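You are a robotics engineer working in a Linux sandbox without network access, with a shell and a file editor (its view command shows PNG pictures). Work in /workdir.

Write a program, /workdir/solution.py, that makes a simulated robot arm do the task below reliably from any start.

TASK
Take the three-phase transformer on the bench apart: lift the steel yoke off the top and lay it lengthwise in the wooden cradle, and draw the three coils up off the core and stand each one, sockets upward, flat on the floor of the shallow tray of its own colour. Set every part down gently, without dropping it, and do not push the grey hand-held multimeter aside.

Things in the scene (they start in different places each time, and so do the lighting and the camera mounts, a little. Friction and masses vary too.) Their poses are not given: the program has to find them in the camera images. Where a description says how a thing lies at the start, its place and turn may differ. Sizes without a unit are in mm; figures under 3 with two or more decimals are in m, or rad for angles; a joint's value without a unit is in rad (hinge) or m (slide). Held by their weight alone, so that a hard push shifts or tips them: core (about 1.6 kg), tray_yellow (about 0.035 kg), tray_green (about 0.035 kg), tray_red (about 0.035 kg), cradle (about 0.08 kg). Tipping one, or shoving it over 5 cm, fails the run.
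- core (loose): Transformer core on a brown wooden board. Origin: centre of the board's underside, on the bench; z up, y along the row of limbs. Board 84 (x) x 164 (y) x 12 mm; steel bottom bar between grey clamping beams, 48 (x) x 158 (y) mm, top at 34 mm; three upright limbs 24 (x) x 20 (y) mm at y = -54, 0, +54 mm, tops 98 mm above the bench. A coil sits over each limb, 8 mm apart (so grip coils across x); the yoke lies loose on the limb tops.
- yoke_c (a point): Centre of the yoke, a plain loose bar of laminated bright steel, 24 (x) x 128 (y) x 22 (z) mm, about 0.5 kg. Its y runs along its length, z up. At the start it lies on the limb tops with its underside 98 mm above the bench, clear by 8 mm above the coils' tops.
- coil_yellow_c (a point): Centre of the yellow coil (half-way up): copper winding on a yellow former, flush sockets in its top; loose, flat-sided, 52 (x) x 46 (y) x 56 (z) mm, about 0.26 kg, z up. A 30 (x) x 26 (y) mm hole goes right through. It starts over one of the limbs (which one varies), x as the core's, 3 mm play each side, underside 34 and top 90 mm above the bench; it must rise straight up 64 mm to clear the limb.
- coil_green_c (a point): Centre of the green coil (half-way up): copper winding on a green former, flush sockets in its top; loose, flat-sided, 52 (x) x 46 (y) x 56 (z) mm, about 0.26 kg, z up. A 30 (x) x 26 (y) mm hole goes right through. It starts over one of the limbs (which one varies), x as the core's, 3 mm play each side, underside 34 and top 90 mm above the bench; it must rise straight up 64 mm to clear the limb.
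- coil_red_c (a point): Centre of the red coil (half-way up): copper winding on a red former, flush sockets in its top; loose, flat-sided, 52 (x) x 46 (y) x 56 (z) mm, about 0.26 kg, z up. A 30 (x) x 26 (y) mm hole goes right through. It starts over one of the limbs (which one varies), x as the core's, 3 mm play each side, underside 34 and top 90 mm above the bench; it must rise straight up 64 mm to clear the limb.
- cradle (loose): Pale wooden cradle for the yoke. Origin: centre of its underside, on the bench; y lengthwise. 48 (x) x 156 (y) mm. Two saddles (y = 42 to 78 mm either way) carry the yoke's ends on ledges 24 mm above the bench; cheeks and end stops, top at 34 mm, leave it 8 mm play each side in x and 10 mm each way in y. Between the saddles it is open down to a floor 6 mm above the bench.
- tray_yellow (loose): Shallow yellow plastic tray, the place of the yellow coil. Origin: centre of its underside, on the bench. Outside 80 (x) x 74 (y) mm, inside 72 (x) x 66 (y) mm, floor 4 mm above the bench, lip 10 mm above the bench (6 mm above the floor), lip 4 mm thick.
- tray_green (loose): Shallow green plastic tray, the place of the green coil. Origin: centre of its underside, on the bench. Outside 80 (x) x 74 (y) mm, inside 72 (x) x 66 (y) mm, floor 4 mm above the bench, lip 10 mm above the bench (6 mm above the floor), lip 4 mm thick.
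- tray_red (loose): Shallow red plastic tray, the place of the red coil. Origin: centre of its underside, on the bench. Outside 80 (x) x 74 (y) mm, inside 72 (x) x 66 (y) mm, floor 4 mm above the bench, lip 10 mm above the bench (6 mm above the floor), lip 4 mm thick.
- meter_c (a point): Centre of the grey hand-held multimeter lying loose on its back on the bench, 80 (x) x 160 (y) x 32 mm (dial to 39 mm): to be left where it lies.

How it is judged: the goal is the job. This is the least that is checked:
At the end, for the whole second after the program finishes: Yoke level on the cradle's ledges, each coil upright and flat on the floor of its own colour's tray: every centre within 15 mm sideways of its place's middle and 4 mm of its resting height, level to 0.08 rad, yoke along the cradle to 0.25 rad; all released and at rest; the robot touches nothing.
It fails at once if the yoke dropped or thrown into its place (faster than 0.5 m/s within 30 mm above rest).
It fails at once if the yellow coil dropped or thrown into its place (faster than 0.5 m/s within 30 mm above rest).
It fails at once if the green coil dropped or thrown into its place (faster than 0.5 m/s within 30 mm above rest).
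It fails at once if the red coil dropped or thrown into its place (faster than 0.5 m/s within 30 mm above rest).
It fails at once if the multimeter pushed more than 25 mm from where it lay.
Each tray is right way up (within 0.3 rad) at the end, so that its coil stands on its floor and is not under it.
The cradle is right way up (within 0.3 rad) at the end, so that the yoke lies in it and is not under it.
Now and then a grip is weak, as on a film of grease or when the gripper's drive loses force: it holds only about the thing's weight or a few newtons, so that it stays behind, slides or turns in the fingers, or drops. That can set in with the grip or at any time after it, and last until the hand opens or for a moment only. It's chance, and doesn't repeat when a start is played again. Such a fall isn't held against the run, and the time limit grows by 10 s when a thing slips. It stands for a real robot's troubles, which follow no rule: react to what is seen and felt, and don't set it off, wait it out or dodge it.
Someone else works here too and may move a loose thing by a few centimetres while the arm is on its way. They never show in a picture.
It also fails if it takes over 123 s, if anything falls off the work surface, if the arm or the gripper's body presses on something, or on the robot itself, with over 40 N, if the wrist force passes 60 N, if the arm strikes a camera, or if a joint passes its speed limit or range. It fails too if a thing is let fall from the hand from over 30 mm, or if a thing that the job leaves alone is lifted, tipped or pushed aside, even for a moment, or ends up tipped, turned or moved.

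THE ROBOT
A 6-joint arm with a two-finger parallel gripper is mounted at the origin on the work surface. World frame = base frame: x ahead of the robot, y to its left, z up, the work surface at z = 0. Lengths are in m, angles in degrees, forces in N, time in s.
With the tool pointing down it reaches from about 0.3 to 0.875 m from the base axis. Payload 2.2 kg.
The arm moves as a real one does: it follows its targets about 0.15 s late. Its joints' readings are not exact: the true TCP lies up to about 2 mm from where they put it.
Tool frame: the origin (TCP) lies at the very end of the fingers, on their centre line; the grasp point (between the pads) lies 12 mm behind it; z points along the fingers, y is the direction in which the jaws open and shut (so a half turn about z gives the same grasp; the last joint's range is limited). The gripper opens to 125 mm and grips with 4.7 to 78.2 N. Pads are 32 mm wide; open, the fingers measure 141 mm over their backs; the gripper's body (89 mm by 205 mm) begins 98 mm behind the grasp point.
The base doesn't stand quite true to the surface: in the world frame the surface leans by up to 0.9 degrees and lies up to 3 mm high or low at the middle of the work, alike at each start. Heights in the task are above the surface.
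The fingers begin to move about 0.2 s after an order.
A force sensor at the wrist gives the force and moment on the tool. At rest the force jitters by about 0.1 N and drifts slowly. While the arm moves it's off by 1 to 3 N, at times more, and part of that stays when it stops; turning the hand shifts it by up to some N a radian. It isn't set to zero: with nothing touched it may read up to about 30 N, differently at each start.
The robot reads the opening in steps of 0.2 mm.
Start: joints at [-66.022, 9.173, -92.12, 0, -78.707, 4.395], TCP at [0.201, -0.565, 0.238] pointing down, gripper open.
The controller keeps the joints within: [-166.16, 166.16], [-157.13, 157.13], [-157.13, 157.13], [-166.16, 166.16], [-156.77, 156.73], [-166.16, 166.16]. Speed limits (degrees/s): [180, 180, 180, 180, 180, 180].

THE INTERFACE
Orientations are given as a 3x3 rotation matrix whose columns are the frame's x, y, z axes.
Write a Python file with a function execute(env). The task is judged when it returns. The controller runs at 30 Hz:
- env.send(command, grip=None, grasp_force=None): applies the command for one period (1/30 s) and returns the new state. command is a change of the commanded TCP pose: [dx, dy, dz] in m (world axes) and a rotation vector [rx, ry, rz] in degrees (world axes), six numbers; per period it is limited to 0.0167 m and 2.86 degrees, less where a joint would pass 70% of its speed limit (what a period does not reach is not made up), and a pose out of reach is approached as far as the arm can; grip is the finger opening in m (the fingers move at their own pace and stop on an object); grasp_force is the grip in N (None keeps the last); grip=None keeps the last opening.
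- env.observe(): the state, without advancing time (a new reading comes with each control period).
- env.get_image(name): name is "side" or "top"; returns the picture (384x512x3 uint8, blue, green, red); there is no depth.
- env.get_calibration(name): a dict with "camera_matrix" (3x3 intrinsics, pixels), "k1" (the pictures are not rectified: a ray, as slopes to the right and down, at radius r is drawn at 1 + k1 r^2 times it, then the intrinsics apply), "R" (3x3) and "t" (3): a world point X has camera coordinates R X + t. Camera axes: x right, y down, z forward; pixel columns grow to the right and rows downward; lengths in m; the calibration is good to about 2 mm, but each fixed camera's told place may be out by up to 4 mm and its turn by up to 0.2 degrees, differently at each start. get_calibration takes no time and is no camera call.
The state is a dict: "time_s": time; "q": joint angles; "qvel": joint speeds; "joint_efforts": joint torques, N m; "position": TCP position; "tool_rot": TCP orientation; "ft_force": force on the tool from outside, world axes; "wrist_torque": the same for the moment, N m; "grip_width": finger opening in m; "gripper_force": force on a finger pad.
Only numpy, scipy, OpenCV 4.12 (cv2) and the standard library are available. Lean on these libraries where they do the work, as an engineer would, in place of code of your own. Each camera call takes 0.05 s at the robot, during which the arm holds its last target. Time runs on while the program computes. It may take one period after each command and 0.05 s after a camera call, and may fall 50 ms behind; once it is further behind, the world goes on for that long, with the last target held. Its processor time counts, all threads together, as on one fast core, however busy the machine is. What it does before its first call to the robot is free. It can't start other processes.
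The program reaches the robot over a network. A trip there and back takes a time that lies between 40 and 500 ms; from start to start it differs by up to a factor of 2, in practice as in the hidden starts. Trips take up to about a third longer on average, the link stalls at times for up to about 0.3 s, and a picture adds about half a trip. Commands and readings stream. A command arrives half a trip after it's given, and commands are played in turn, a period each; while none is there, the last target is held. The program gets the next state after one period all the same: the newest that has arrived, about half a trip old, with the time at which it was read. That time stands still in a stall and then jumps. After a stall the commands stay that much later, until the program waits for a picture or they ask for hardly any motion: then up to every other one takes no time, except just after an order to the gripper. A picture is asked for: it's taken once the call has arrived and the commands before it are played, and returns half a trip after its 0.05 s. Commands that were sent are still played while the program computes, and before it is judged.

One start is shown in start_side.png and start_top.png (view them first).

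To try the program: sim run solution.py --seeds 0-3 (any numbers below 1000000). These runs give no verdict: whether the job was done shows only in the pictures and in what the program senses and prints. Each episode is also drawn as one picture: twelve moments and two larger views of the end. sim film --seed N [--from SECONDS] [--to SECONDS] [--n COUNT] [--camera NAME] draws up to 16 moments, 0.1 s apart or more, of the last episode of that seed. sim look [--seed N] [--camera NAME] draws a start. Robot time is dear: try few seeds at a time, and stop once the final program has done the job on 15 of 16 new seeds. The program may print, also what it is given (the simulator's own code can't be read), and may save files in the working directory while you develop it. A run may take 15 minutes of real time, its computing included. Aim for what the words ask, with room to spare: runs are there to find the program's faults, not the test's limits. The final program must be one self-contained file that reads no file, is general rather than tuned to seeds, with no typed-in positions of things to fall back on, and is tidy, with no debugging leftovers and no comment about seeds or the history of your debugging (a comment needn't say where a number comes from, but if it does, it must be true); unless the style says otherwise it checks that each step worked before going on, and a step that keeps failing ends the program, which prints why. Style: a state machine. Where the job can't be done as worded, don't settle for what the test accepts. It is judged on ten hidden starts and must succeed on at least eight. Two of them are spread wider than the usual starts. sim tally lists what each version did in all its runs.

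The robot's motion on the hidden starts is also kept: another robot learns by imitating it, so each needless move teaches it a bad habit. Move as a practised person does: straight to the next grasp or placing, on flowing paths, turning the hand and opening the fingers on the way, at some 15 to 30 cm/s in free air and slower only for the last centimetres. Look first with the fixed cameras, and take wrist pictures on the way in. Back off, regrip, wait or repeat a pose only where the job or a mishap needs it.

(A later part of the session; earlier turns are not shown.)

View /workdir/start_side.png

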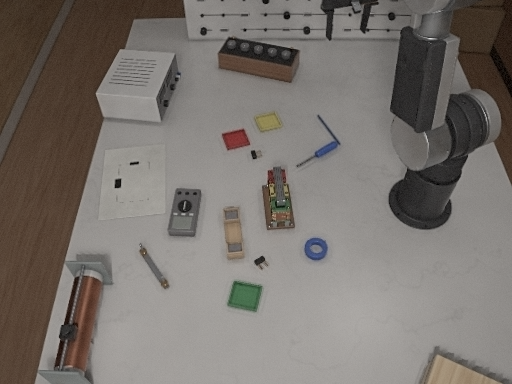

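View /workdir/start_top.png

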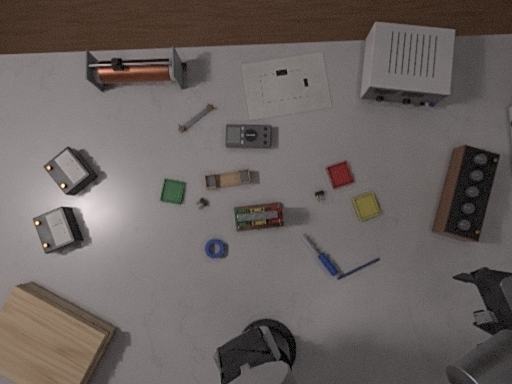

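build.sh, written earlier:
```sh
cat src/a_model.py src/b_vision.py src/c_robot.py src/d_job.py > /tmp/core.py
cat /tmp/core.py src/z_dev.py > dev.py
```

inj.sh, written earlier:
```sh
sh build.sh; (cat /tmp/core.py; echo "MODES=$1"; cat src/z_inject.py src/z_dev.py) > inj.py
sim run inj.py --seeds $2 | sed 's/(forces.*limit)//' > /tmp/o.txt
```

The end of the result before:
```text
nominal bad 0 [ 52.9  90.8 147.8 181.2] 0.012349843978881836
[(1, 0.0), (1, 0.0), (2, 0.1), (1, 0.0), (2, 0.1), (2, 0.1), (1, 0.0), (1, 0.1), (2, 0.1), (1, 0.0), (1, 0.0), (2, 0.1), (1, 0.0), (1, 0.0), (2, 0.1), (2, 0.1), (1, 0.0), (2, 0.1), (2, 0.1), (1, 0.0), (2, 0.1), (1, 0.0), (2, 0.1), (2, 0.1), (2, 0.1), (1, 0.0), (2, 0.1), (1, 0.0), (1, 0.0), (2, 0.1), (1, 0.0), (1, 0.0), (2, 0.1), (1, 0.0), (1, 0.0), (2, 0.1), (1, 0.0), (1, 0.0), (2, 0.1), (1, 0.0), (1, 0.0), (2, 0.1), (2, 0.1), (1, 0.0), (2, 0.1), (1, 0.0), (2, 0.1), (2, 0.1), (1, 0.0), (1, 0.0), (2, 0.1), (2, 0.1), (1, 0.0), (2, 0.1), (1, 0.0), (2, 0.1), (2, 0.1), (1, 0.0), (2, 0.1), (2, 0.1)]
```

```bash
cd /workdir; cat >> build.sh <<'E'
grep -vE '^\s*log\(' /tmp/core.py > solution.py
E
sh build.sh; python3 -m pyflakes solution.py 2>&1 | head; awk 'length>118{print FILENAME": "FNR": "length}' solution.py; wc -l solution.py; sed -n '150,560p' solution.py
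```

```bash
cd /workdir; sed -n '/^# -* the job/,$p' solution.py
```

```bash
cd /workdir; mv data/r*.pkl drops/; sh inj.sh "['drop','tumble','none','none'];COLLECT=0" 29,34,35; grep -E "^seed.*ran|peaks|INJ|: |DONE|found|sockets|touch|seat" /tmp/o.txt
```

```text
1528 solution.py


class Thing:
    """A named shape at a pose. Poses are never changed in place."""

    def __init__(self, name, p, R):
        self.name, self.shape, self.p, self.R = name, SHAPES[name], np.asarray(p, float), R

    def point(self, local):
        return self.p + np.asarray(local) @ self.R.T

    def local(self, point):
        return (point - self.p) @ self.R

    def hull(self):
        return self.point(self.shape.hull)

    def bottom(self):
        return self.hull()[:, 2].min()

    def top(self):
        return self.hull()[:, 2].max()

    def holds(self, points, margin):
        """Whether any of the points is inside one of the thing's boxes, grown by a margin."""
        gaps = np.abs(self.local(points)[:, None] - self.shape.centres) - self.shape.halves
        return bool((gaps.max(-1) < margin).any())

    def moved(self, shift, rotvec=(0, 0, 0), pivot=None):
        pivot = self.p if pivot is None else pivot
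        R = turn(rotvec)
        return Thing(self.name, pivot + R @ (self.p - pivot) + shift, R @ self.R)


def moved(group, twist):
    """Move things as one body; the turn is about the origin of the first."""
    return [thing.moved(twist[:3], twist[3:], group[0].p) for thing in group]


def on_core(name, core, y=0.0):
    """A part where it sits in the assembled transformer."""
    seat = LIMB_TOP if name == "yoke" else COIL_SEAT
    return Thing(name, core.point([0, y, seat + SHAPES[name].half[2]]), core.R)


def fingers(tcp, tool, opening):
    return [Thing("finger", tcp + tool[:, 1] * side * (opening / 2 + 3.5 * MM), tool) for side in (-1, 1)]


# Centre and half size, in the tool frame, of the gripper's body and the bracket on it.
HAND_BLOCKS = [((0, 0, -0.155), (0.033, 0.103, 0.045)), ((-0.046, 0, -0.124), (0.014, 0.016, 0.028))]


SHOULDER = np.array([0, 0, 0.347])
UPPER_ARM, FOREARM, HAND, WRIST_OFFSET = 0.404, 0.544, 0.401, 0.046


def elbow_and_wrist(q):
    base = turn(EZ * q[0])
    elbow = SHOULDER + base @ turn(EY * q[1]) @ EZ * UPPER_ARM
    return elbow, elbow + base @ turn(EY * (q[1] - q[2])) @ EZ * FOREARM


def joint_angles(tcp, tool):
    """Inverse kinematics, elbow up, good to about a degree."""
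    wrist_axis = np.cross(EZ, unit(tcp * (1, 1, 0)))
    for _ in range(3):
        x, y, z = tcp - HAND * tool[:, 2] + WRIST_OFFSET * wrist_axis - SHOULDER
        cosine = (x * x + y * y + z * z - UPPER_ARM ** 2 - FOREARM ** 2) / (2 * UPPER_ARM * FOREARM)
        bend = np.arccos(np.clip(cosine, -1, 1))
        swing = np.arctan2(y, x)
        lean = np.arctan2(np.hypot(x, y), z) - np.arctan2(FOREARM * np.sin(bend), UPPER_ARM + FOREARM * cosine)
        forearm = turn(EZ * swing) @ turn(EY * (lean + bend))
        rest = forearm.T @ tool * (-1, -1, 1)
        roll = np.arctan2(rest[1, 2], rest[0, 2])
        wrist_axis = forearm @ turn(EZ * roll) @ EY
    return np.array([swing, lean, -bend, roll, -angle(rest[:, 2], EZ), np.arctan2(rest[2, 1], -rest[2, 0])])


# ---------------------------------------------------------------- cameras and pose fitting

# Blue, green, red -> brightness and two colour differences, which shadows leave at zero.
TO_FEATURES = np.array([[0.114, 0.587, 0.299], [0.0, -1.0, 1.0], [-1.155, 0.577, 0.577]], np.float32)
NOISE = np.array([0.14, 0.035, 0.035], np.float32)
BLUR = (0.45, 1.3)      # pixels, in brightness and in colour
STIFFNESS = np.array([1.0, 4.0, 4.0])   # hold of the expected colours on the fitted ones, in pixels
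PICTURE = (384, 512)
FINE = 4                # models are drawn this many times finer than the picture
SLIDE = np.array([[2 * MM, 0, 0, 0, 0, 0], [0, 2 * MM, 0, 0, 0, 0], [0, 0, 0, 0, 0, 0.045]])
FREE = np.diag([2 * MM] * 3 + [0.07] * 3)


class Camera:
    def __init__(self, calibration):
        self.K = np.array(calibration["camera_matrix"], float)
        self.k1 = calibration["k1"]
        R, t = np.array(calibration["R"]), np.array(calibration["t"])
        self.R = R @ BENCH_AXES
        self.eye = (-R.T @ t - BENCH_ORIGIN) @ BENCH_AXES
        self.bench = None       # picture of the bare bench
        self.first = None       # features of the first picture, the modelled things blanked out
        self.boost = 1.3        # factor that brings the colours to the strength of PAINT

    def project(self, points, shift=0.0, rotvec=None):
        R = self.R if rotvec is None else turn(rotvec) @ self.R
        c = (points - self.eye - shift) @ R.T
        xy = c[..., :2] / np.maximum(c[..., 2:], 0.05)
        r2 = np.minimum((xy * xy).sum(-1, keepdims=True), 1.0)
        return xy * (1 + self.k1 * r2) * self.K[0, 0] + self.K[:2, 2]

    def at_height(self, pixel, z):
        xy = cv2.undistortPoints(np.reshape(pixel, (1, 1, 2)).astype(float), self.K,
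                                 np.array([self.k1, 0, 0, 0])).ravel()
        ray = self.R.T @ [*xy, 1]
        return self.eye + ray * (z - self.eye[2]) / ray[2]

    def pixels_per_metre(self, point):
        return self.K[0, 0] / max((self.R @ (point - self.eye))[2], 0.05)

    def hide(self, mask, points):
        hull = cv2.convexHull(np.rint(self.project(points)).astype(np.int32))
        cv2.fillConvexPoly(mask, hull, 0)

    def past_arm(self, q, tcp, tool):
        """Mask of what the arm and the gripper's body leave in sight."""
        mask = np.ones(PICTURE, np.float32)
        ring = np.array([(np.cos(a), np.sin(a), 0) for a in np.arange(12) * np.pi / 6]) @ self.R
        elbow, wrist = elbow_and_wrist(q)
        side = turn(EZ * q[0]) @ EY
        links = [(SHOULDER, np.zeros(3), 0.11), (SHOULDER + 0.1 * side, elbow + 0.1 * side, 0.1),
                 (elbow - 0.02 * side, elbow + 0.15 * side, 0.1), (elbow, wrist, 0.056),
                 (wrist + 0.03 * side, wrist - 0.06 * side, 0.062),
                 (tcp - 0.42 * tool[:, 2], tcp - 0.2 * tool[:, 2], 0.052)]
        for a, b, radius in links:
            self.hide(mask, np.vstack([a + ring * radius, b + ring * radius]))
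        for centre, half in HAND_BLOCKS:
            self.hide(mask, tcp + (centre + CORNERS * half) @ tool.T)
        return mask


def bare_bench(image):
    """Smooth picture of the bench without the things on it."""
    small = cv2.resize(image, (128, 96), interpolation=cv2.INTER_AREA).astype(np.float32)
    usual = np.median(small[25:75, 30:100], axis=(0, 1))
    features = cv2.transform(small, TO_FEATURES / usual)
    bare = (np.hypot(features[..., 1], features[..., 2]) < 0.06) & (np.abs(features[..., 0] - 1.1) < 0.35)
    weight = bare[..., None].repeat(3, 2).astype(np.float32)
    smooth = ((cv2.GaussianBlur(small * weight, (0, 0), 6) + 0.01 * usual)
              / (cv2.GaussianBlur(weight, (0, 0), 6) + 0.01))
    return cv2.resize(smooth, PICTURE[::-1])


class View:
    """One picture, as features relative to the bare bench, and a mask of what is in sight."""

    def __init__(self, camera, features, visible):
        self.camera, self.features, self.visible = camera, features, visible

    @classmethod
    def of(cls, camera, image, visible):
        if camera.bench is None:
            camera.bench = bare_bench(image)
        relative = image / camera.bench
        middle = np.s_[100:300:5, 120:400:5]
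        gain = np.median(relative[middle][visible[middle] > 0], axis=0)
        matrix = TO_FEATURES / gain * np.array([[1], [camera.boost], [camera.boost]])
        return cls(camera, cv2.transform(relative, matrix), visible)

    def match_colours(self, trays):
        """Set the camera's colour strength from the floors of the empty trays."""
        ratios = []
        for tray in trays:
            seen = self.crop(self.window(tray.p, 4))[0].mean((0, 1))[1:]
            expected = palette([tray])[-1, 1:]
            ratios.append(expected @ expected / max(seen @ expected, 1e-3))
        ratio = np.clip(np.median(ratios), 0.5, 1.5)
        self.camera.boost *= ratio
        self.features[..., 1:] *= ratio

    def without(self, outlines):
        visible = self.visible.copy()
        for points in outlines:
            self.camera.hide(visible, points)
        return View(self.camera, self.features, visible)

    def in_sight(self, group):
        return self.share_seen(np.vstack([thing.point(thing.shape.lattice) for thing in group]))

    def share_seen(self, points):
        pixels = np.rint(self.camera.project(points)).astype(int)
        inside = ((pixels >= 0) & (pixels < PICTURE[::-1])).all(1)
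        return self.visible[pixels[inside, 1], pixels[inside, 0]].sum() / len(points)

    def window(self, points, margin):
        pixels = self.camera.project(points).reshape(-1, 2)
        size = np.array(PICTURE[::-1])
        low = np.clip(np.floor(pixels.min(0) - margin), 0, size - 8).astype(int)
        high = np.clip(np.ceil(pixels.max(0) + margin), low + 8, size).astype(int)
        return low, high

    def crop(self, window):
        low, high = window
        cut = np.s_[low[1]:high[1], low[0]:high[0]]
        return self.features[cut], self.visible[cut]

    def touching(self, things, window):
        spans = [self.window(thing.hull(), 1) for thing in things]
        return [thing for thing, (low, high) in zip(things, spans)
                if (low < window[1]).all() and (high > window[0]).all()]


def draw(camera, things, window, fine=FINE):
    """Label picture of things: 0 for the bench, then one label per paint and facing."""
    low, high = window
    picture = np.zeros((high - low)[::-1] * fine, np.uint8)
    faces, first = [], 1
    for thing in things:
        shape = thing.shape
        quads = thing.point(shape.quads)
        facing = ((camera.eye - quads[:, 0]) * (shape.normals @ thing.R.T)).sum(1) > 0
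        centres = thing.point(shape.centres)
        height = centres[:, 2] + 0.15 * (shape.halves @ np.abs(thing.R[2]))
        order = height - 0.02 * np.linalg.norm(centres - camera.eye, axis=1)
        pixels = ((camera.project(quads[facing]) - low + 0.5) * fine - 0.5) * 16
        faces += zip(order[shape.owners[facing]], np.rint(pixels).astype(np.int32),
                     (shape.labels[facing] + first).tolist())
        first += len(shape.kinds)
    for _, quad, label in sorted(faces, key=lambda face: face[0]):
        cv2.fillConvexPoly(picture, quad, label, shift=4)
    return picture


def palette(things):
    """Expected features of each label of draw()."""
    colours = [(1, 1, 1)] + [np.multiply(PAINT[paint], 0.85 + 0.15 * abs(thing.R[2, axis]))
                             for thing in things for paint, axis in thing.shape.kinds]
    return (np.array(colours) @ TO_FEATURES.T).astype(np.float32)


def shade(labels, colours, fine=FINE):
    """The features that the camera would give for a label picture."""
    table = np.zeros((256, 1, 3), np.float32)
    table[:len(colours), 0] = colours
    sharp = cv2.resize(cv2.LUT(cv2.merge([labels] * 3), table), None, fx=1 / fine, fy=1 / fine,
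                       interpolation=cv2.INTER_AREA)
    picture = cv2.GaussianBlur(sharp, (7, 7), BLUR[1])
    picture[..., 0] = cv2.GaussianBlur(sharp[..., 0], (3, 3), BLUR[0])
    return picture


def outline(labels, things, margin, fine=FINE):
    """Mask of where the first things of a label picture show, grown by a margin."""
    last = sum(len(thing.shape.kinds) for thing in things)
    own = cv2.inRange(labels[fine // 2::fine, fine // 2::fine], 1, last)
    disc = cv2.getStructuringElement(cv2.MORPH_ELLIPSE, (2 * margin + 1,) * 2)
    return (cv2.dilate(own, disc) > 0).astype(np.float32)


class Patch:
    """The piece of a view around a group of things, compared with a drawing of them."""

    def __init__(self, view, group, others, margin=7):
        self.camera = view.camera
        self.window = view.window(np.array([thing.hull() for thing in group]), margin)
        self.seen, self.visible = view.crop(self.window)
        self.others = view.touching(others, self.window)
        self.expected = self.colours = palette(group + self.others)
        self.robust = np.ones_like(self.seen)

    def labels(self, group):
        return draw(self.camera, group + self.others, self.window)

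    def picture(self, group):
        return shade(self.labels(group), self.colours)

    def compare(self, group):
        """Fit the colours of the faces; return the drawing and the weight of each pixel."""
        labels = self.labels(group)
        self.mask = outline(labels, group, 3) * self.visible
        (h, w), n = self.mask.shape, len(self.colours)
        cell = np.add.outer(np.arange(h * FINE) // FINE * w, np.arange(w * FINE) // FINE)
        cover = np.bincount((cell * n + labels).ravel(), minlength=h * w * n) / FINE ** 2
        cover = cover.astype(np.float32).reshape(h, w, n)
        covers = cover, cv2.GaussianBlur(cover, (7, 7), BLUR[1])
        self.colours = self.expected.copy()
        used = self.mask > 0
        for channel, stiffness in enumerate(STIFFNESS):
            A = covers[channel > 0][used]
            Aw = A.T * self.robust[used][:, channel]
            error = self.seen[used][:, channel] - A @ self.expected[:, channel]
            self.colours[:, channel] += np.linalg.solve(Aw @ A + stiffness * np.eye(n), Aw @ error)
        picture = shade(labels, self.colours)
        self.robust = 1 / (1 + ((self.seen - picture) / NOISE / 1.5) ** 2)
        return picture, np.sqrt(self.robust) * self.mask[..., None] / NOISE

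    def misfit(self, group):
        """Robust error over the whole patch, in which shadows beside the group count little."""
        self.robust = np.ones_like(self.seen)
        self.compare(group)
        self.compare(group)
        own = np.s_[1:1 + sum(len(thing.shape.kinds) for thing in group)]
        colours = self.expected.copy()
        colours[own] += (self.colours - self.expected)[own] * (1, 0.5, 0.5)
        labels = self.labels(group)
        error = (self.seen - shade(labels, colours)) / NOISE / 1.5
        error[(outline(labels, group, 0) == 0) & (error[..., 0] < 0), 0] *= 0.35
        return (np.log1p(error ** 2).sum(-1) * self.visible).sum()


def fit(views, group, others, moves=SLIDE, rounds=4, pull=0.05):
    """Gauss-Newton fit of a rigid group along the given moves, pulled back to its start."""
    patches = [Patch(view, group, others) for view in views]
    total = np.zeros(len(moves))
    for _ in range(rounds):
        H, g = pull * np.eye(len(moves)), -pull * total
        nudged = [moved(group, move) for move in moves]
        for patch in patches:
            picture, weight = patch.compare(group)
            J = np.array([((patch.picture(n) - picture) * weight).ravel() for n in nudged])
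            H += J @ J.T
            g += J @ ((patch.seen - picture) * weight).ravel()
        step = np.clip(1.3 * np.linalg.solve(H, g), -2.5, 2.5)
        total += step
        group = moved(group, step @ moves)
        if np.abs(step).max() < 0.2:
            break
    return group


def search(view, groups, others, window):
    """Slide each candidate group over a window of the picture; return the best and its score.

    The score is the squared correlation of the colours in and around the group: at best 1.
    """
    camera = view.camera
    seen, visible = view.crop(window)
    others = view.touching(others, window)
    visible = visible * (1 - outline(draw(camera, others, window, 2), others, 2, 2))
    rest = seen[..., 1:] * visible[..., None]
    strength = (rest ** 2).sum(-1)
    best = (-np.inf, None)
    for group in groups:
        own = view.window(np.array([thing.hull() for thing in group]), 5)
        if (own[1] - own[0] > window[1] - window[0]).any():
            continue
        labels = draw(camera, group, own, 2)
        colour = np.ascontiguousarray(shade(labels, palette(group), 2)[..., 1:])
        energy = (colour ** 2).sum(-1)
        match = cv2.matchTemplate(rest, colour, cv2.TM_CCORR)
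        present = cv2.matchTemplate(strength, outline(labels, group, 5, 2), cv2.TM_CCORR)
        shown = np.maximum(cv2.matchTemplate(visible, energy, cv2.TM_CCORR), 0.2 * energy.sum())
        likeness = np.maximum(match, 0) ** 2 / (shown * np.maximum(present, 0.25 * shown) + 1e-9)
        _, score, _, where = cv2.minMaxLoc(likeness * (shown / energy.sum()) ** 0.3)
        if score > best[0]:
            middle = np.mean([thing.hull() for thing in group], (0, 1))
            pixel = camera.project(middle) + window[0] + where - own[0]
            shift = camera.at_height(pixel, middle[2]) - middle
            best = (score, moved(group, np.r_[shift, 0, 0, 0]))
    return best


def around(view, group, radius):
    """Window that holds the group when it is up to radius away."""
    margin = radius * view.camera.pixels_per_metre(group[0].p) + 6
    return view.window(np.array([thing.hull() for thing in group]), margin)


def turned(group, degrees):
    return [moved(group, np.r_[0, 0, 0, EZ * np.radians(a)]) for a in degrees]


def transformer(p, yaw, order):
    core = Thing("core", p, turn(EZ * yaw))
    coils = [on_core(f"{colour} coil", core, y) for colour, y in zip(order, LIMB_Y)]
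    return [core, on_core("yoke", core)] + coils


def survey(top, side):
    """Find every thing in the first pair of pictures; return them by name."""
    reach = np.array([(0.15, -0.62, 0), (0.15, 0.62, 0), (0.9, -0.62, 0), (0.9, 0.62, 0)])
    window = top.window(reach, 0)
    middle = top.camera.at_height(top.camera.K[:2, 2], 0)
    found = []

    def take(name, groups, where, least=0.0):
        score, group = search(top, groups, found, where)
        if score < least:
            raise Failure(f"the {name} is not in the picture")
        return group

    for colour in ("red", "green", "yellow"):
        name = f"{colour} tray"
        tray = take(name, turned([Thing(name, middle, np.eye(3))], (0, 45)), window)
        tray = take(name, turned(tray, range(0, 90, 15)), around(top, tray, 0.015), 0.7)
        found += tray
    top.match_colours(found)
    side.match_colours(found)

    # The core is the place where all three coil colours are close together.
    seen = top.crop(window)[0] - shade(draw(top.camera, found, window, 2), palette(found), 2)
    hue = np.degrees(np.arctan2(seen[..., 2], seen[..., 1]))
    strength = np.clip(np.hypot(seen[..., 1], seen[..., 2]) - 0.08, 0, 0.15)
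    near = [cv2.GaussianBlur(strength * (np.abs(hue - h) < spread), (0, 0), 10)
            for h, spread in ((30, 12), (80, 15), (155, 25))]
    spot = top.camera.at_height(window[0] + cv2.minMaxLoc(np.prod(near, 0))[3], LIMB_TOP) * (1, 1, 0)
    guesses = [transformer(spot, yaw, np.roll(COLOURS, k))
               for yaw in np.radians(range(0, 360, 20)) for k in range(3)]
    core = take("transformer", guesses, around(top, guesses[0], 0.07))
    guesses = [transformer(core[0].p, heading(core[0].R[:, 0]) + yaw, order)
               for yaw in np.radians((-7, 0, 7)) for order in itertools.permutations(COLOURS)]
    found += take("transformer", guesses, around(top, core, 0.015), 0.55)
```

```text
# ---------------------------------------------------------------- the job

GRIP_FORCE = 20.0
WEIGHT = {"yoke": 4.9, "coil": 2.6}     # newtons
MOST_TRIES = 8


class Job:
    """The state machine. Each state is a method that returns the next one."""

    def __init__(self, env):
        self.robot = Robot(env)
        self.cameras = {name: Camera(env.get_calibration(name)) for name in ("top", "side")}
        self.things = {}
        # seated (on the core), loose (elsewhere), held, astray (to be looked for), placed, confirmed
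        self.status = dict.fromkeys(PLACE_OF, "seated")
        self.tries = dict.fromkeys(PLACE_OF, 0)
        self.avoid = None       # the present part's jaw axis, if the fingers met an obstacle that way
        self.regained = False   # the hand's target has just been seen from a distance
        self.sureness = 0.0     # evidence so far on which end of the present coil has the sockets
        self.hand_sightings = 0
        self.name = self.plan = self.sag = None

    def run(self):
        state = self.survey
        while state:
            state = state()

    # -- helpers

    def parts(self, *status):
        return [name for name in PLACE_OF if self.status[name] in status]

    def others(self, *names):
        unknown = self.parts("held", "astray")
        return [thing for name, thing in self.things.items() if name not in names and name not in unknown]

    def setback(self, why, status="astray"):
        """Note that a step has failed for the present part."""
        print(f"{self.name}: {why}")
        self.status[self.name] = status
        self.tries[self.name] += 1
        if self.tries[self.name] >= MOST_TRIES:
            raise Failure(f"the {self.name} keeps failing: {why}")

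    def in_hand(self, tcp):
        """The part in the hand, if any, and the fingers."""
        held = [self.plan.part_at(tcp, self.robot.tool)] if self.parts("held") else []
        return held + fingers(tcp, self.robot.tool, self.robot.width)

    def past_hand(self, view, tcp):
        *held, left, right = self.in_hand(tcp)
        outlines = [finger.point(CORNERS * (0.02, 0.007, 0.056) - EZ * 0.053) for finger in (left, right)]
        return view.without(outlines + [part.point(part.shape.hull + CORNERS * 4 * MM) for part in held])

    def prospect(self, name, pose):
        """What a camera would have in sight with the hand at a pose."""
        camera, tool = self.cameras[name], tool_rotation(pose)
        return View(camera, None, camera.past_arm(joint_angles(pose[:3], tool), pose[:3], tool))

    def look(self, name):
        """Take a picture; return it with the hand masked, with the hand left in, and the TCP."""
        robot, camera = self.robot, self.cameras[name]
        image, tcp = robot.picture(name)
        view = View.of(camera, image, camera.past_arm(robot.q, tcp, robot.tool))
        return self.past_hand(view, tcp), view, tcp

    def look_both(self):
        return [self.look(name)[0] for name in self.cameras]

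    def follow(self, names, side):
        """Update things that someone may have moved; False if they are not seen."""
        group, others = [self.things[name] for name in names], self.others(*names)
        found = track([side], group, others) if side.in_sight(group) > 0.5 else None
        if found is None or (side.in_sight(found) < 0.7 and np.linalg.norm(found[0].p - group[0].p) > 4 * MM):
            found = track([side, self.look("top")[0]], group, others)
        regained, self.regained = self.regained, False
        if found is None:
            return regained
        shift = np.linalg.norm(found[0].p - group[0].p)
        if shift > 2.5 * MM or angle(found[0].R[:, 0], group[0].R[:, 0]) > 0.06:
            self.things.update(zip(names, found))
        return True

    def align_hand(self, view, tcp):
        """Correct the hand's place across the side camera's view from where it shows."""
        group = self.in_hand(tcp)
        across = unit(view.camera.R[0] * (1, 1, 0))
        moves = np.array([np.r_[across, 0, 0, 0], np.r_[EZ, 0, 0, 0]]) * 2 * MM
        miss = (fit([view], group, self.others(), moves, rounds=5)[0].p - group[0].p) @ across
        limit = 3 * MM if self.hand_sightings else 8 * MM
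        self.hand_sightings += 1
        self.robot.shift_frame(across * np.clip(miss, -limit, limit) / min(self.hand_sightings + 0.15, 4))

    def review(self, views):
        """Confirm the placed parts that the pictures show well, or mark them astray."""
        for name in self.parts("placed"):
            names = [PLACE_OF[name], name]
            group, others = [self.things[n] for n in names], self.others(*names)
            clear = [view for view in views if view.in_sight(group) > 0.8]
            if not clear:
                continue
            place, part = track(clear, group, others) or group
            part, = fit(clear, [part], others + [place])
            place, = fit(clear, [place], others + [part], rounds=2)
            self.things.update(zip(names, (place, part)))
            evidence = stands_out(clear, part, others + [place])
            self.status[name] = "confirmed" if in_place(part, place) and evidence > 0.1 else "astray"

    def go(self, end, hang=0.0, radius=0.06, lift_off=False, trouble=lambda: None):
        """Go up, over and down to a pose."""
        robot = self.robot
        poses = transit(robot.pose, end, hang, radius, self.others())
        speeds = [0.16 if hang else SPEED] + [0.6 * SPEED if leaning(robot.pose, end) else SPEED] * 2
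        if lift_off:
            # A gentle start keeps the hand from swinging sideways against the limb.
            poses, speeds = [raised(robot.pose, robot.pose[2] + 9 * MM)] + poses, [0.035] + speeds
        return robot.move(poses, speeds, trouble, rounding=ROUNDING if hang else 1.5 * ROUNDING)

    def stand_clear(self, clear):
        """Go to the nearest pose from which clear(views) rates the cameras' sight as good."""
        start = self.robot.pose
        poses = [np.r_[start[:2], max(start[2], 0.16), start[3], 0]]
        for swing in (-0.3, 0.3, -0.5, 0.5, -0.75, 0.75, -1.1, 1.1):
            p = turn(EZ * swing) @ unit(start[:3] * (1, 1, 0)) * np.clip(np.hypot(*start[:2]), 0.45, 0.6)
            if abs(heading(p)) < 1.25:
                poses.append(np.r_[p[:2], 0.19, start[3] + swing, 0])
        best = (-1.0, poses[0])
        for pose in poses:
            rating = clear([self.prospect(name, pose) for name in self.cameras])
            if rating > best[0] and reachable(poses[0], pose):
                best = (rating, pose)
            if best[0] >= 1:
                break
        lift = raised(start, poses[0][2])
        self.robot.move([lift, best[1]], [SPEED] * 2, rounding=1.5 * ROUNDING)

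    def let_go(self):
        robot = self.robot
        held = robot.width
        robot.opening = min(held + 0.024, 0.125)
        if not robot.wait(1.5, lambda: robot.width > min(held + 3 * MM, 0.12)):
            raise Failure("the gripper does not open")

    def carrying_trouble(self):
        if self.robot.width < 0.6 * self.plan.width:
            return "lost"
        return "bump" if np.linalg.norm(self.robot.load()) > 20 else None

    # -- states

    def survey(self):
        self.things = survey(*(self.look(name)[1] for name in ("top", "side")))
        return self.choose

    def choose(self):
        waiting = self.parts("astray") or self.parts("loose") or self.parts("seated")
        if not waiting:
            return self.inspect if self.parts("placed") else None
        name = min(waiting, key=lambda n: -1 if n == "yoke" else
                   np.linalg.norm(self.things[n].p - self.things[PLACE_OF[n]].p))
        if name != self.name:
            self.name, self.avoid, self.sureness = name, None, 0.12
        return self.find if self.status[name] == "astray" else self.approach

    def make_plan(self):
        self.plan = plan_move(self.things[self.name], self.things[PLACE_OF[self.name]], self.others(self.name),
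                              self.robot.pose, self.status[self.name] == "seated", self.avoid)

    def approach(self):
        """Come over the part, and look once more from there."""
        robot, seated = self.robot, self.status[self.name] == "seated"
        self.make_plan()
        open_above = robot.pose[2] + 0.035 if robot.pose[2] < LIMB_TOP else 0

        def open_on_the_way():
            if robot.tcp[2] > open_above:
                robot.opening = self.plan.opening

        top = max(self.things[self.name].top(), LIMB_TOP if seated else CLUTTER)
        self.go(raised(self.plan.pick, top + 0.03), trouble=open_on_the_way)
        robot.opening = self.plan.opening
        side, with_hand, tcp = self.look("side")
        if seated:
            core = self.things["core"]
            if not self.follow(["core", *self.parts("seated")], side):
                self.setback("the transformer is not seen from above it", "seated")
                return self.regain
            self.align_hand(with_hand, tcp)
            if self.things["core"] is not core:
                self.make_plan()
        robot.catch_up()
        return self.grasp

    def grasp(self):
        robot, plan = self.robot, self.plan
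        robot.unloaded = robot.force
        seated = self.status[self.name] == "seated"
        stop = plan.pick[2] if seated else max(plan.pick[2], CLUTTER)
        blocked = robot.move([raised(plan.pick, robot.pose[2] - 0.01), raised(plan.pick, stop)],
                             [0.15, 0.15 if seated else 0.05],
                             lambda: "bump" if robot.load()[2] > 8 else None, rounding=0.01)
        if not (blocked or seated) and robot.creep_down(0, plan.pick[2], 4):
            blocked = robot.tcp[2] > plan.pick[2] + 6 * MM
        if blocked:
            self.avoid = plan.axis
            self.setback("the fingers met something on the way down", "seated" if seated else "astray")
            return self.choose

        robot.opening, robot.squeeze = 0.0, GRIP_FORCE
        robot.step()
        # The fingers take a moment to start: time for a picture of what was put down before.
        placed = [self.things[name] for name in self.parts("placed")]
        sights = {name: max([self.prospect(name, robot.pose).in_sight([part]) for part in placed] + [0])
                  for name in self.cameras}
        best = max(sights, key=sights.get)
        views = [self.look(best)[0]] if sights[best] > 0.9 else []
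        robot.wait(0.1 if views else 0.25)
        robot.unloaded, droop = robot.force, robot.tcp - robot.pose[:3]
        self.review(views)
        firm = robot.wait(1.2, lambda: robot.pad_force > 0.6 * GRIP_FORCE)
        robot.step()
        if not firm or abs(robot.width - plan.width) > (3 if seated else 11) * MM:
            self.setback(f"no proper grip ({robot.width / MM:.0f} mm, {robot.pad_force:.0f} N)")
            robot.opening = plan.opening
            robot.wait(1.5, lambda: robot.width > plan.opening - 5 * MM)
            return self.choose

        if self.name == "yoke" and not seated and robot.width < 23 * MM:
            print("yoke: it has rolled onto its side and is laid in the cradle that way")
        jaw = robot.tool[:, 1]
        for _ in range(20):     # give way if the part is being pressed against its limb
            if abs(robot.load() @ jaw) < 5:
                break
            robot.step(robot.pose + np.r_[jaw * np.sign(robot.load() @ jaw) * 0.25 * MM, 0, 0])
        robot.droop = np.clip(droop, -2 * MM, 2 * MM)
        self.status[self.name] = "held"
        return self.carry

    def carry(self):
        """Lift the part, take it over its place, and look at both."""
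        robot, plan = self.robot, self.plan
        hang = max(plan.hang(pose) for pose in np.linspace(plan.pick, plan.place, 3))
        radius = np.linalg.norm(plan.goal.shape.half[:2]) + 0.01
        event = self.go(raised(plan.place, plan.place[2] + 0.05), hang, radius, True, self.carrying_trouble)
        if event:
            return self.drop if event == "lost" else self.put_back
        side, with_hand, tcp = self.look("side")
        if not self.aim(side) and not leaning(plan.place):      # a leaning hand may hide the place
            self.setback(f"the {PLACE_OF[self.name]} is not seen from above it", "held")
            return self.regain
        if not leaning(plan.pick, plan.place):
            self.align_hand(with_hand, tcp)
        part, *pair = self.in_hand(tcp)
        slips = np.array([np.r_[EZ * 2 * MM, 0, 0, 0], np.r_[0, 0, 0, robot.tool[:, 1] * 0.07]])
        seen, = fit([with_hand], [part], self.others() + pair, slips, rounds=6, pull=0.5)
        self.sag = part.bottom() - seen.bottom()
        robot.catch_up()
        return self.set_down

    def aim(self, side):
        """Aim the plan at where the part's place is now; False if that is not seen."""
        before = self.things[PLACE_OF[self.name]]
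        if not self.follow([before.name], side):
            return False
        self.retarget(before)
        return True

    def retarget(self, before):
        plan, after = self.plan, self.things[before.name]
        goal, yaw = plan.goal, plan.place[3]
        spin = turn_between(before.R, after.R)
        spin[2] = (spin[2] + np.pi / 2) % np.pi - np.pi / 2
        for share in (1, 0.5, 0):
            plan.aim(goal.moved(after.p - before.p, spin * share), yaw)
            if not spin.any() or reachable(self.robot.pose, plan.place):
                break

    def set_down(self):
        robot, plan = self.robot, self.plan
        z = plan.place[2]
        robot.unloaded = robot.force + EZ * WEIGHT[self.name.split()[-1]]
        early = 4 * MM if plan.seated and self.sag < 7 * MM else np.clip(self.sag + 8 * MM, 0.016, 0.04)
        level = np.linalg.norm(plan.place[:2] - robot.pose[:2]) > 0.04
        corner = raised(plan.place, robot.pose[2] - (0 if level else 0.01))

        def trouble():
            return "bump" if robot.load()[2] > 5 else self.carrying_trouble()

        if robot.move([corner, raised(plan.place, z + early)], [0.15, 0.12], trouble,
                      rounding=0.01, end_speed=CREEP) == "lost":
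            return self.drop
        robot.creep_down(z, z - 8 * MM, 2.5)
        high = robot.tcp[2] - z
        if self.carrying_trouble() == "lost":
            return self.drop
        if high > 3.5 * MM:
            # It has either met the rim or shifted in the fingers.
            aimed = plan.place
            if self.aim(self.look("side")[0]) and np.linalg.norm(plan.place[:2] - aimed[:2]) > 4 * MM:
                self.setback("its place has moved", "held")
                robot.move([raised(robot.pose, robot.tcp[2] + 0.03)], [0.12])
                return self.set_down
        if high > 8 * MM:
            # Ease the grip and press on, so that the part can swing level.
            robot.squeeze = 5.0
            robot.wait(0.3)
            robot.creep_down(z, z - MM, 14)
        self.let_go()
        self.things[self.name] = plan.goal
        plain = self.name == "yoke" or (plan.part_upright and plan.goal.R[2, 2] > 0.95 and -4 * MM < high < 8 * MM)
        self.status[self.name] = "placed" if plain else "astray"
        return self.choose

    def inspect(self):
        """Raise the hand and check what has not been seen in its place yet."""
        groups = [[self.things[PLACE_OF[name]], self.things[name]] for name in self.parts("placed")]
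        self.stand_clear(lambda views: min(max(view.in_sight(group) for view in views) for group in groups) / 0.9)
        self.review(self.look_both())
        for name in self.parts("placed"):
            self.status[name] = "astray"
        return self.choose

    # -- states for mishaps

    def drop(self):
        """The fingers have closed on nothing: see whether the part has stayed on the core."""
        robot, name = self.robot, self.name
        self.setback("it has slipped out of the fingers")
        robot.opening = self.plan.opening
        was, self.sureness = self.things[name], 0.03
        if np.linalg.norm(robot.tcp[:2] - was.p[:2]) > 0.02:
            self.things[name] = Thing(name, robot.tcp, was.R)
        elif self.seat_of(was):
            robot.move([raised(robot.pose, max(robot.pose[2], was.top() + 0.06))], [SPEED])
            side, others = self.look("side")[0], self.others()
            part, = fit([side], [was], others)
            evidence = stands_out([side], part, others)
            if side.in_sight([was]) > 0.7 and self.seat_of(part) and evidence > 0.3:
                self.status[name] = "seated"
        return self.choose

    def seat_of(self, part):
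        """The seat on the core that a part is in, or None."""
        for y in [0.0] if part.name == "yoke" else LIMB_Y:
            seat = on_core(part.name, self.things["core"], y)
            if (np.linalg.norm(part.p - seat.p) < 6 * MM and angle(part.R[:, 2], EZ) < 0.2
                    and abs(part.R[:, 0] @ seat.R[:, 0]) > 0.98):
                return seat
        return None

    def put_back(self):
        """The carried part has caught on something: set it down there and start over."""
        robot = self.robot
        robot.creep_down(0, self.plan.hang(robot.pose), 2.5)
        self.things[self.name] = self.plan.part_at(robot.tcp, robot.tool)
        self.let_go()
        self.setback("it caught on something")
        return self.choose

    def regain(self):
        """Get the arm out of the cameras' way and look for the core or the place again."""
        held = self.status[self.name] == "held"
        names = [PLACE_OF[self.name]] if held else ["core", *self.parts("seated")]
        group = [self.things[name] for name in names]
        self.stand_clear(self.sight_of(group[0].p))
        found = track(self.look_both(), group, self.others(*names), 0.15)
        if found is None:
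            raise Failure(f"the {names[0]} cannot be found")
        self.things.update(zip(names, found))
        self.regained = True
        if held:
            self.retarget(group[0])
        return self.carry if held else self.approach

    @staticmethod
    def sight_of(centre):
        points = np.r_[centre[:2], 0.03] + LATTICE * (0.07, 0.07, 0.03)
        return lambda views: min(view.share_seen(points) for view in views) / 0.95

    def update_supports(self, views, fallen):
        """Follow the core, the trays and the cradle, which a falling part may have shifted."""
        groups = [["core", *self.parts("seated")]]
        groups += [[place] + [name] * (name in self.parts("placed", "confirmed"))
                   for name, place in PLACE_OF.items()]
        for names in groups:
            group, others = [self.things[name] for name in names], self.others(*names) + fallen
            if max(view.in_sight(group) for view in views) < 0.4:
                continue
            found = track(views, group, others)
            if not found and names == ["cradle"] and not fallen:
                found = track(views, group + [resting("yoke", group[0])], others)
            if not found and names[0] != "core" and not fallen:
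                found = track(views, group, others, radius=0.25, sweep=88)
            if found and np.abs(found[0].hull() - group[0].hull()).max() > 2 * MM:
                self.things.update(zip(names, found))

    def sockets_first(self, views, coil):
        """Decide which end of a coil has the sockets, from the pictures and from what was known."""
        others = self.others()
        evidence = socket_contrast(views, coil, others) - socket_contrast(views, flipped(coil), others)
        evidence += self.sureness * (coil.R[:, 2] @ self.things[coil.name].R[:, 2])
        self.sureness = min(abs(evidence), 0.12)
        return coil if evidence >= 0 else flipped(coil)

    def find(self):
        """Look for a part with both cameras, whichever way it lies."""
        name, centre = self.name, self.things[self.name].p
        self.stand_clear(self.sight_of(centre))
        views = self.look_both()
        self.update_supports(views, [])
        for radius in 0.22, 0.4:
            part, score = locate(views, resting(name, self.things[PLACE_OF[name]]), self.others(), centre, radius)
            if score > (15 if name == "yoke" else 30):
                break
        else:
            raise Failure(f"the {name} cannot be found")
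        if name != "yoke":
            part = self.sockets_first(views, part)
        self.things[name] = part
        if min(view.in_sight([part]) for view in views) < 0.7 and np.linalg.norm(part.p - centre) > 0.04:
            self.setback("it is partly hidden")
            return self.find
        self.update_supports(views, [part])
        if self.seat_of(part):
            self.things[name] = self.seat_of(part).moved((part.p - self.seat_of(part).p) * (1, 1, 0))
            self.status[name] = "seated"
        elif in_place(part, self.things[PLACE_OF[name]], doubt=-MM):
            self.status[name] = "confirmed"
        else:
            self.things[name] = part.moved(-EZ * part.bottom() * (part.bottom() < 3 * MM))
            self.setback("it is not in its place", "loose")
        return self.choose


def execute(env):
    try:
        Job(env).run()
        print("Done: the yoke is in the cradle and the coils are in their trays.")
    except Failure as why:
        print("Stopped:", why)
```

```text
seed 29: ran (87.54 s, 8.0 s of it while the program computed)
  peaks : {'wrist_N': 10.7, 'joint_speed': 0.43}
       touch [0.8 0.8 1. ] [-2.4 -1.1  3.1]
    INJECT drop
    yellow coil: it has slipped out of the fingers
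       found [572.3 120.7  23. ] [-0. 10. -0.] 367.7717590332031 2.5738842
          sockets -0.0 0.03
    yellow coil: it is not in its place
       touch [ 0.3  0.3 -1.7] [ 0.3  0.4 -0.3]
       found [612.  230.9  27. ] [-0. 10.  0.] 152.4330291748047 1.2864556
          sockets -0.01 0.0
    yellow coil: it is not in its place
       touch [ 0.1 -0.4 -1.1] [-0.7  0.6  3.5]
       found [613.6 231.8  32. ] [ 0.  0. 10.] 160.82276153564453 1.1704179
          sockets 0.82 0.01
       touch [ 0.8 -0.7  0.9] [-1.1 -0.8  7. ]
    INJECT tumble
    green coil: it has slipped out of the fingers
       found [ 452.3 -157.9   23. ] [-0. 10.  0.] 202.48199462890625 1.5817865
          sockets 0.11 0.03
    green coil: it is not in its place
       touch [0.  0.2 4.4] [ 0.1 -1.4  4.9]
       found [ 426.  -335.1   32. ] [-0.  0. 10.] 143.1511993408203 1.5369741
          sockets 0.33 0.11
    green coil: it is not in its place
       touch [ 0.  -0.4 -1. ] [-0.1 -0.   2.5]
    DONE {'yoke': 'confirmed', 'yellow coil': 'confirmed', 'green coil': 'confirmed', 'red coil': 'confirmed'}
seed 34: ran (67.28 s, 5.74 s of it while the program computed)
  peaks : {'wrist_N': 16.81, 'joint_speed': 0.38}
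       touch [ 0.5 -1.3  0.9] [-0.5  4.3 14.3]
       touch [ 0.9  0.1 -0.7] [-1.3 -0.2  9.5]
    INJECT drop
    red coil: it has slipped out of the fingers
       found [429.4 283.9  28. ] [-0. -0. 10.] 510.62328338623047 2.9498591
          sockets 0.12 0.03
    red coil: it is not in its place
    red coil: it has slipped out of the fingers
       found [429.5 283.5  28. ] [ 0. -0. 10.] 518.5462036132812 3.4196427
          sockets 0.18 0.03
    red coil: it is not in its place
       touch [ 0.3  0.1 -1. ] [-0.8 -0.1  6.1]
    INJECT tumble
    yellow coil: it has slipped out of the fingers
       found [539.2 -74.1  23. ] [-0. 10.  0.] 385.76344299316406 3.1141288
          sockets 0.12 0.03
    yellow coil: it is not in its place
       touch [-0.1  0.1  0.2] [-0.7 -0.6  2.6]
       found [ 608.7 -231.2   32. ] [ 0.  0. 10.] 124.7872314453125 1.4938672
          sockets 0.36 0.12
    DONE {'yoke': 'confirmed', 'yellow coil': 'confirmed', 'green coil': 'confirmed', 'red coil': 'confirmed'}
seed 35: ran (74.9 s, 7.71 s of it while the program computed)
  peaks : {'wrist_N': 8.46, 'joint_speed': 0.36}; upsets: ['cradle was moved 22 mm at 1.4 s']
    INJECT drop
    yoke: it has slipped out of the fingers
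       found [ 420.  -235.9   11. ] [-0.  0. 10.] 76.19419479370117 0.17552863
    yoke: it is not in its place
    yoke: it has rolled onto its side and is laid in the cradle that way
       touch [ 0.1 -0.4 -1.4] [ 0.2  0.1 -2.3]
    INJECT tumble
    green coil: it has slipped out of the fingers
       found [552.8 180.8  23. ] [-0. 10. -0.] 297.60858154296875 2.176899
          sockets -0.03 0.03
    green coil: it is not in its place
       touch [ 0.2  0.1 -1.6] [ 0.2  0.1 -0.2]
       found [576.7 292.5  27. ] [-0. 10. -0.] 368.4264373779297 2.5524843
          sockets -0.01 0.03
    green coil: it is not in its place
       touch [ 0.1 -0.2 -2.4] [0.  1.1 3.7]
       found [576.8 294.5  32. ] [-0. -0. 10.] 129.68071746826172 1.318804
          sockets 0.29 0.04
       touch [0.4 0.7 0.9] [ 0.1  0.7 -0.1]
       touch [ 0.4 -0.3  0.1] [-0.1  0.4  0.1]
    DONE {'yoke': 'confirmed', 'yellow coil': 'confirmed', 'green coil': 'confirmed', 'red coil': 'confirmed'}
seed 29 drawn, picture: /workdir/pics/film_48_29.png
seed 34 drawn, picture: /workdir/pics/film_48_34.png
seed 35 drawn, picture: /workdir/pics/film_48_35.png
```

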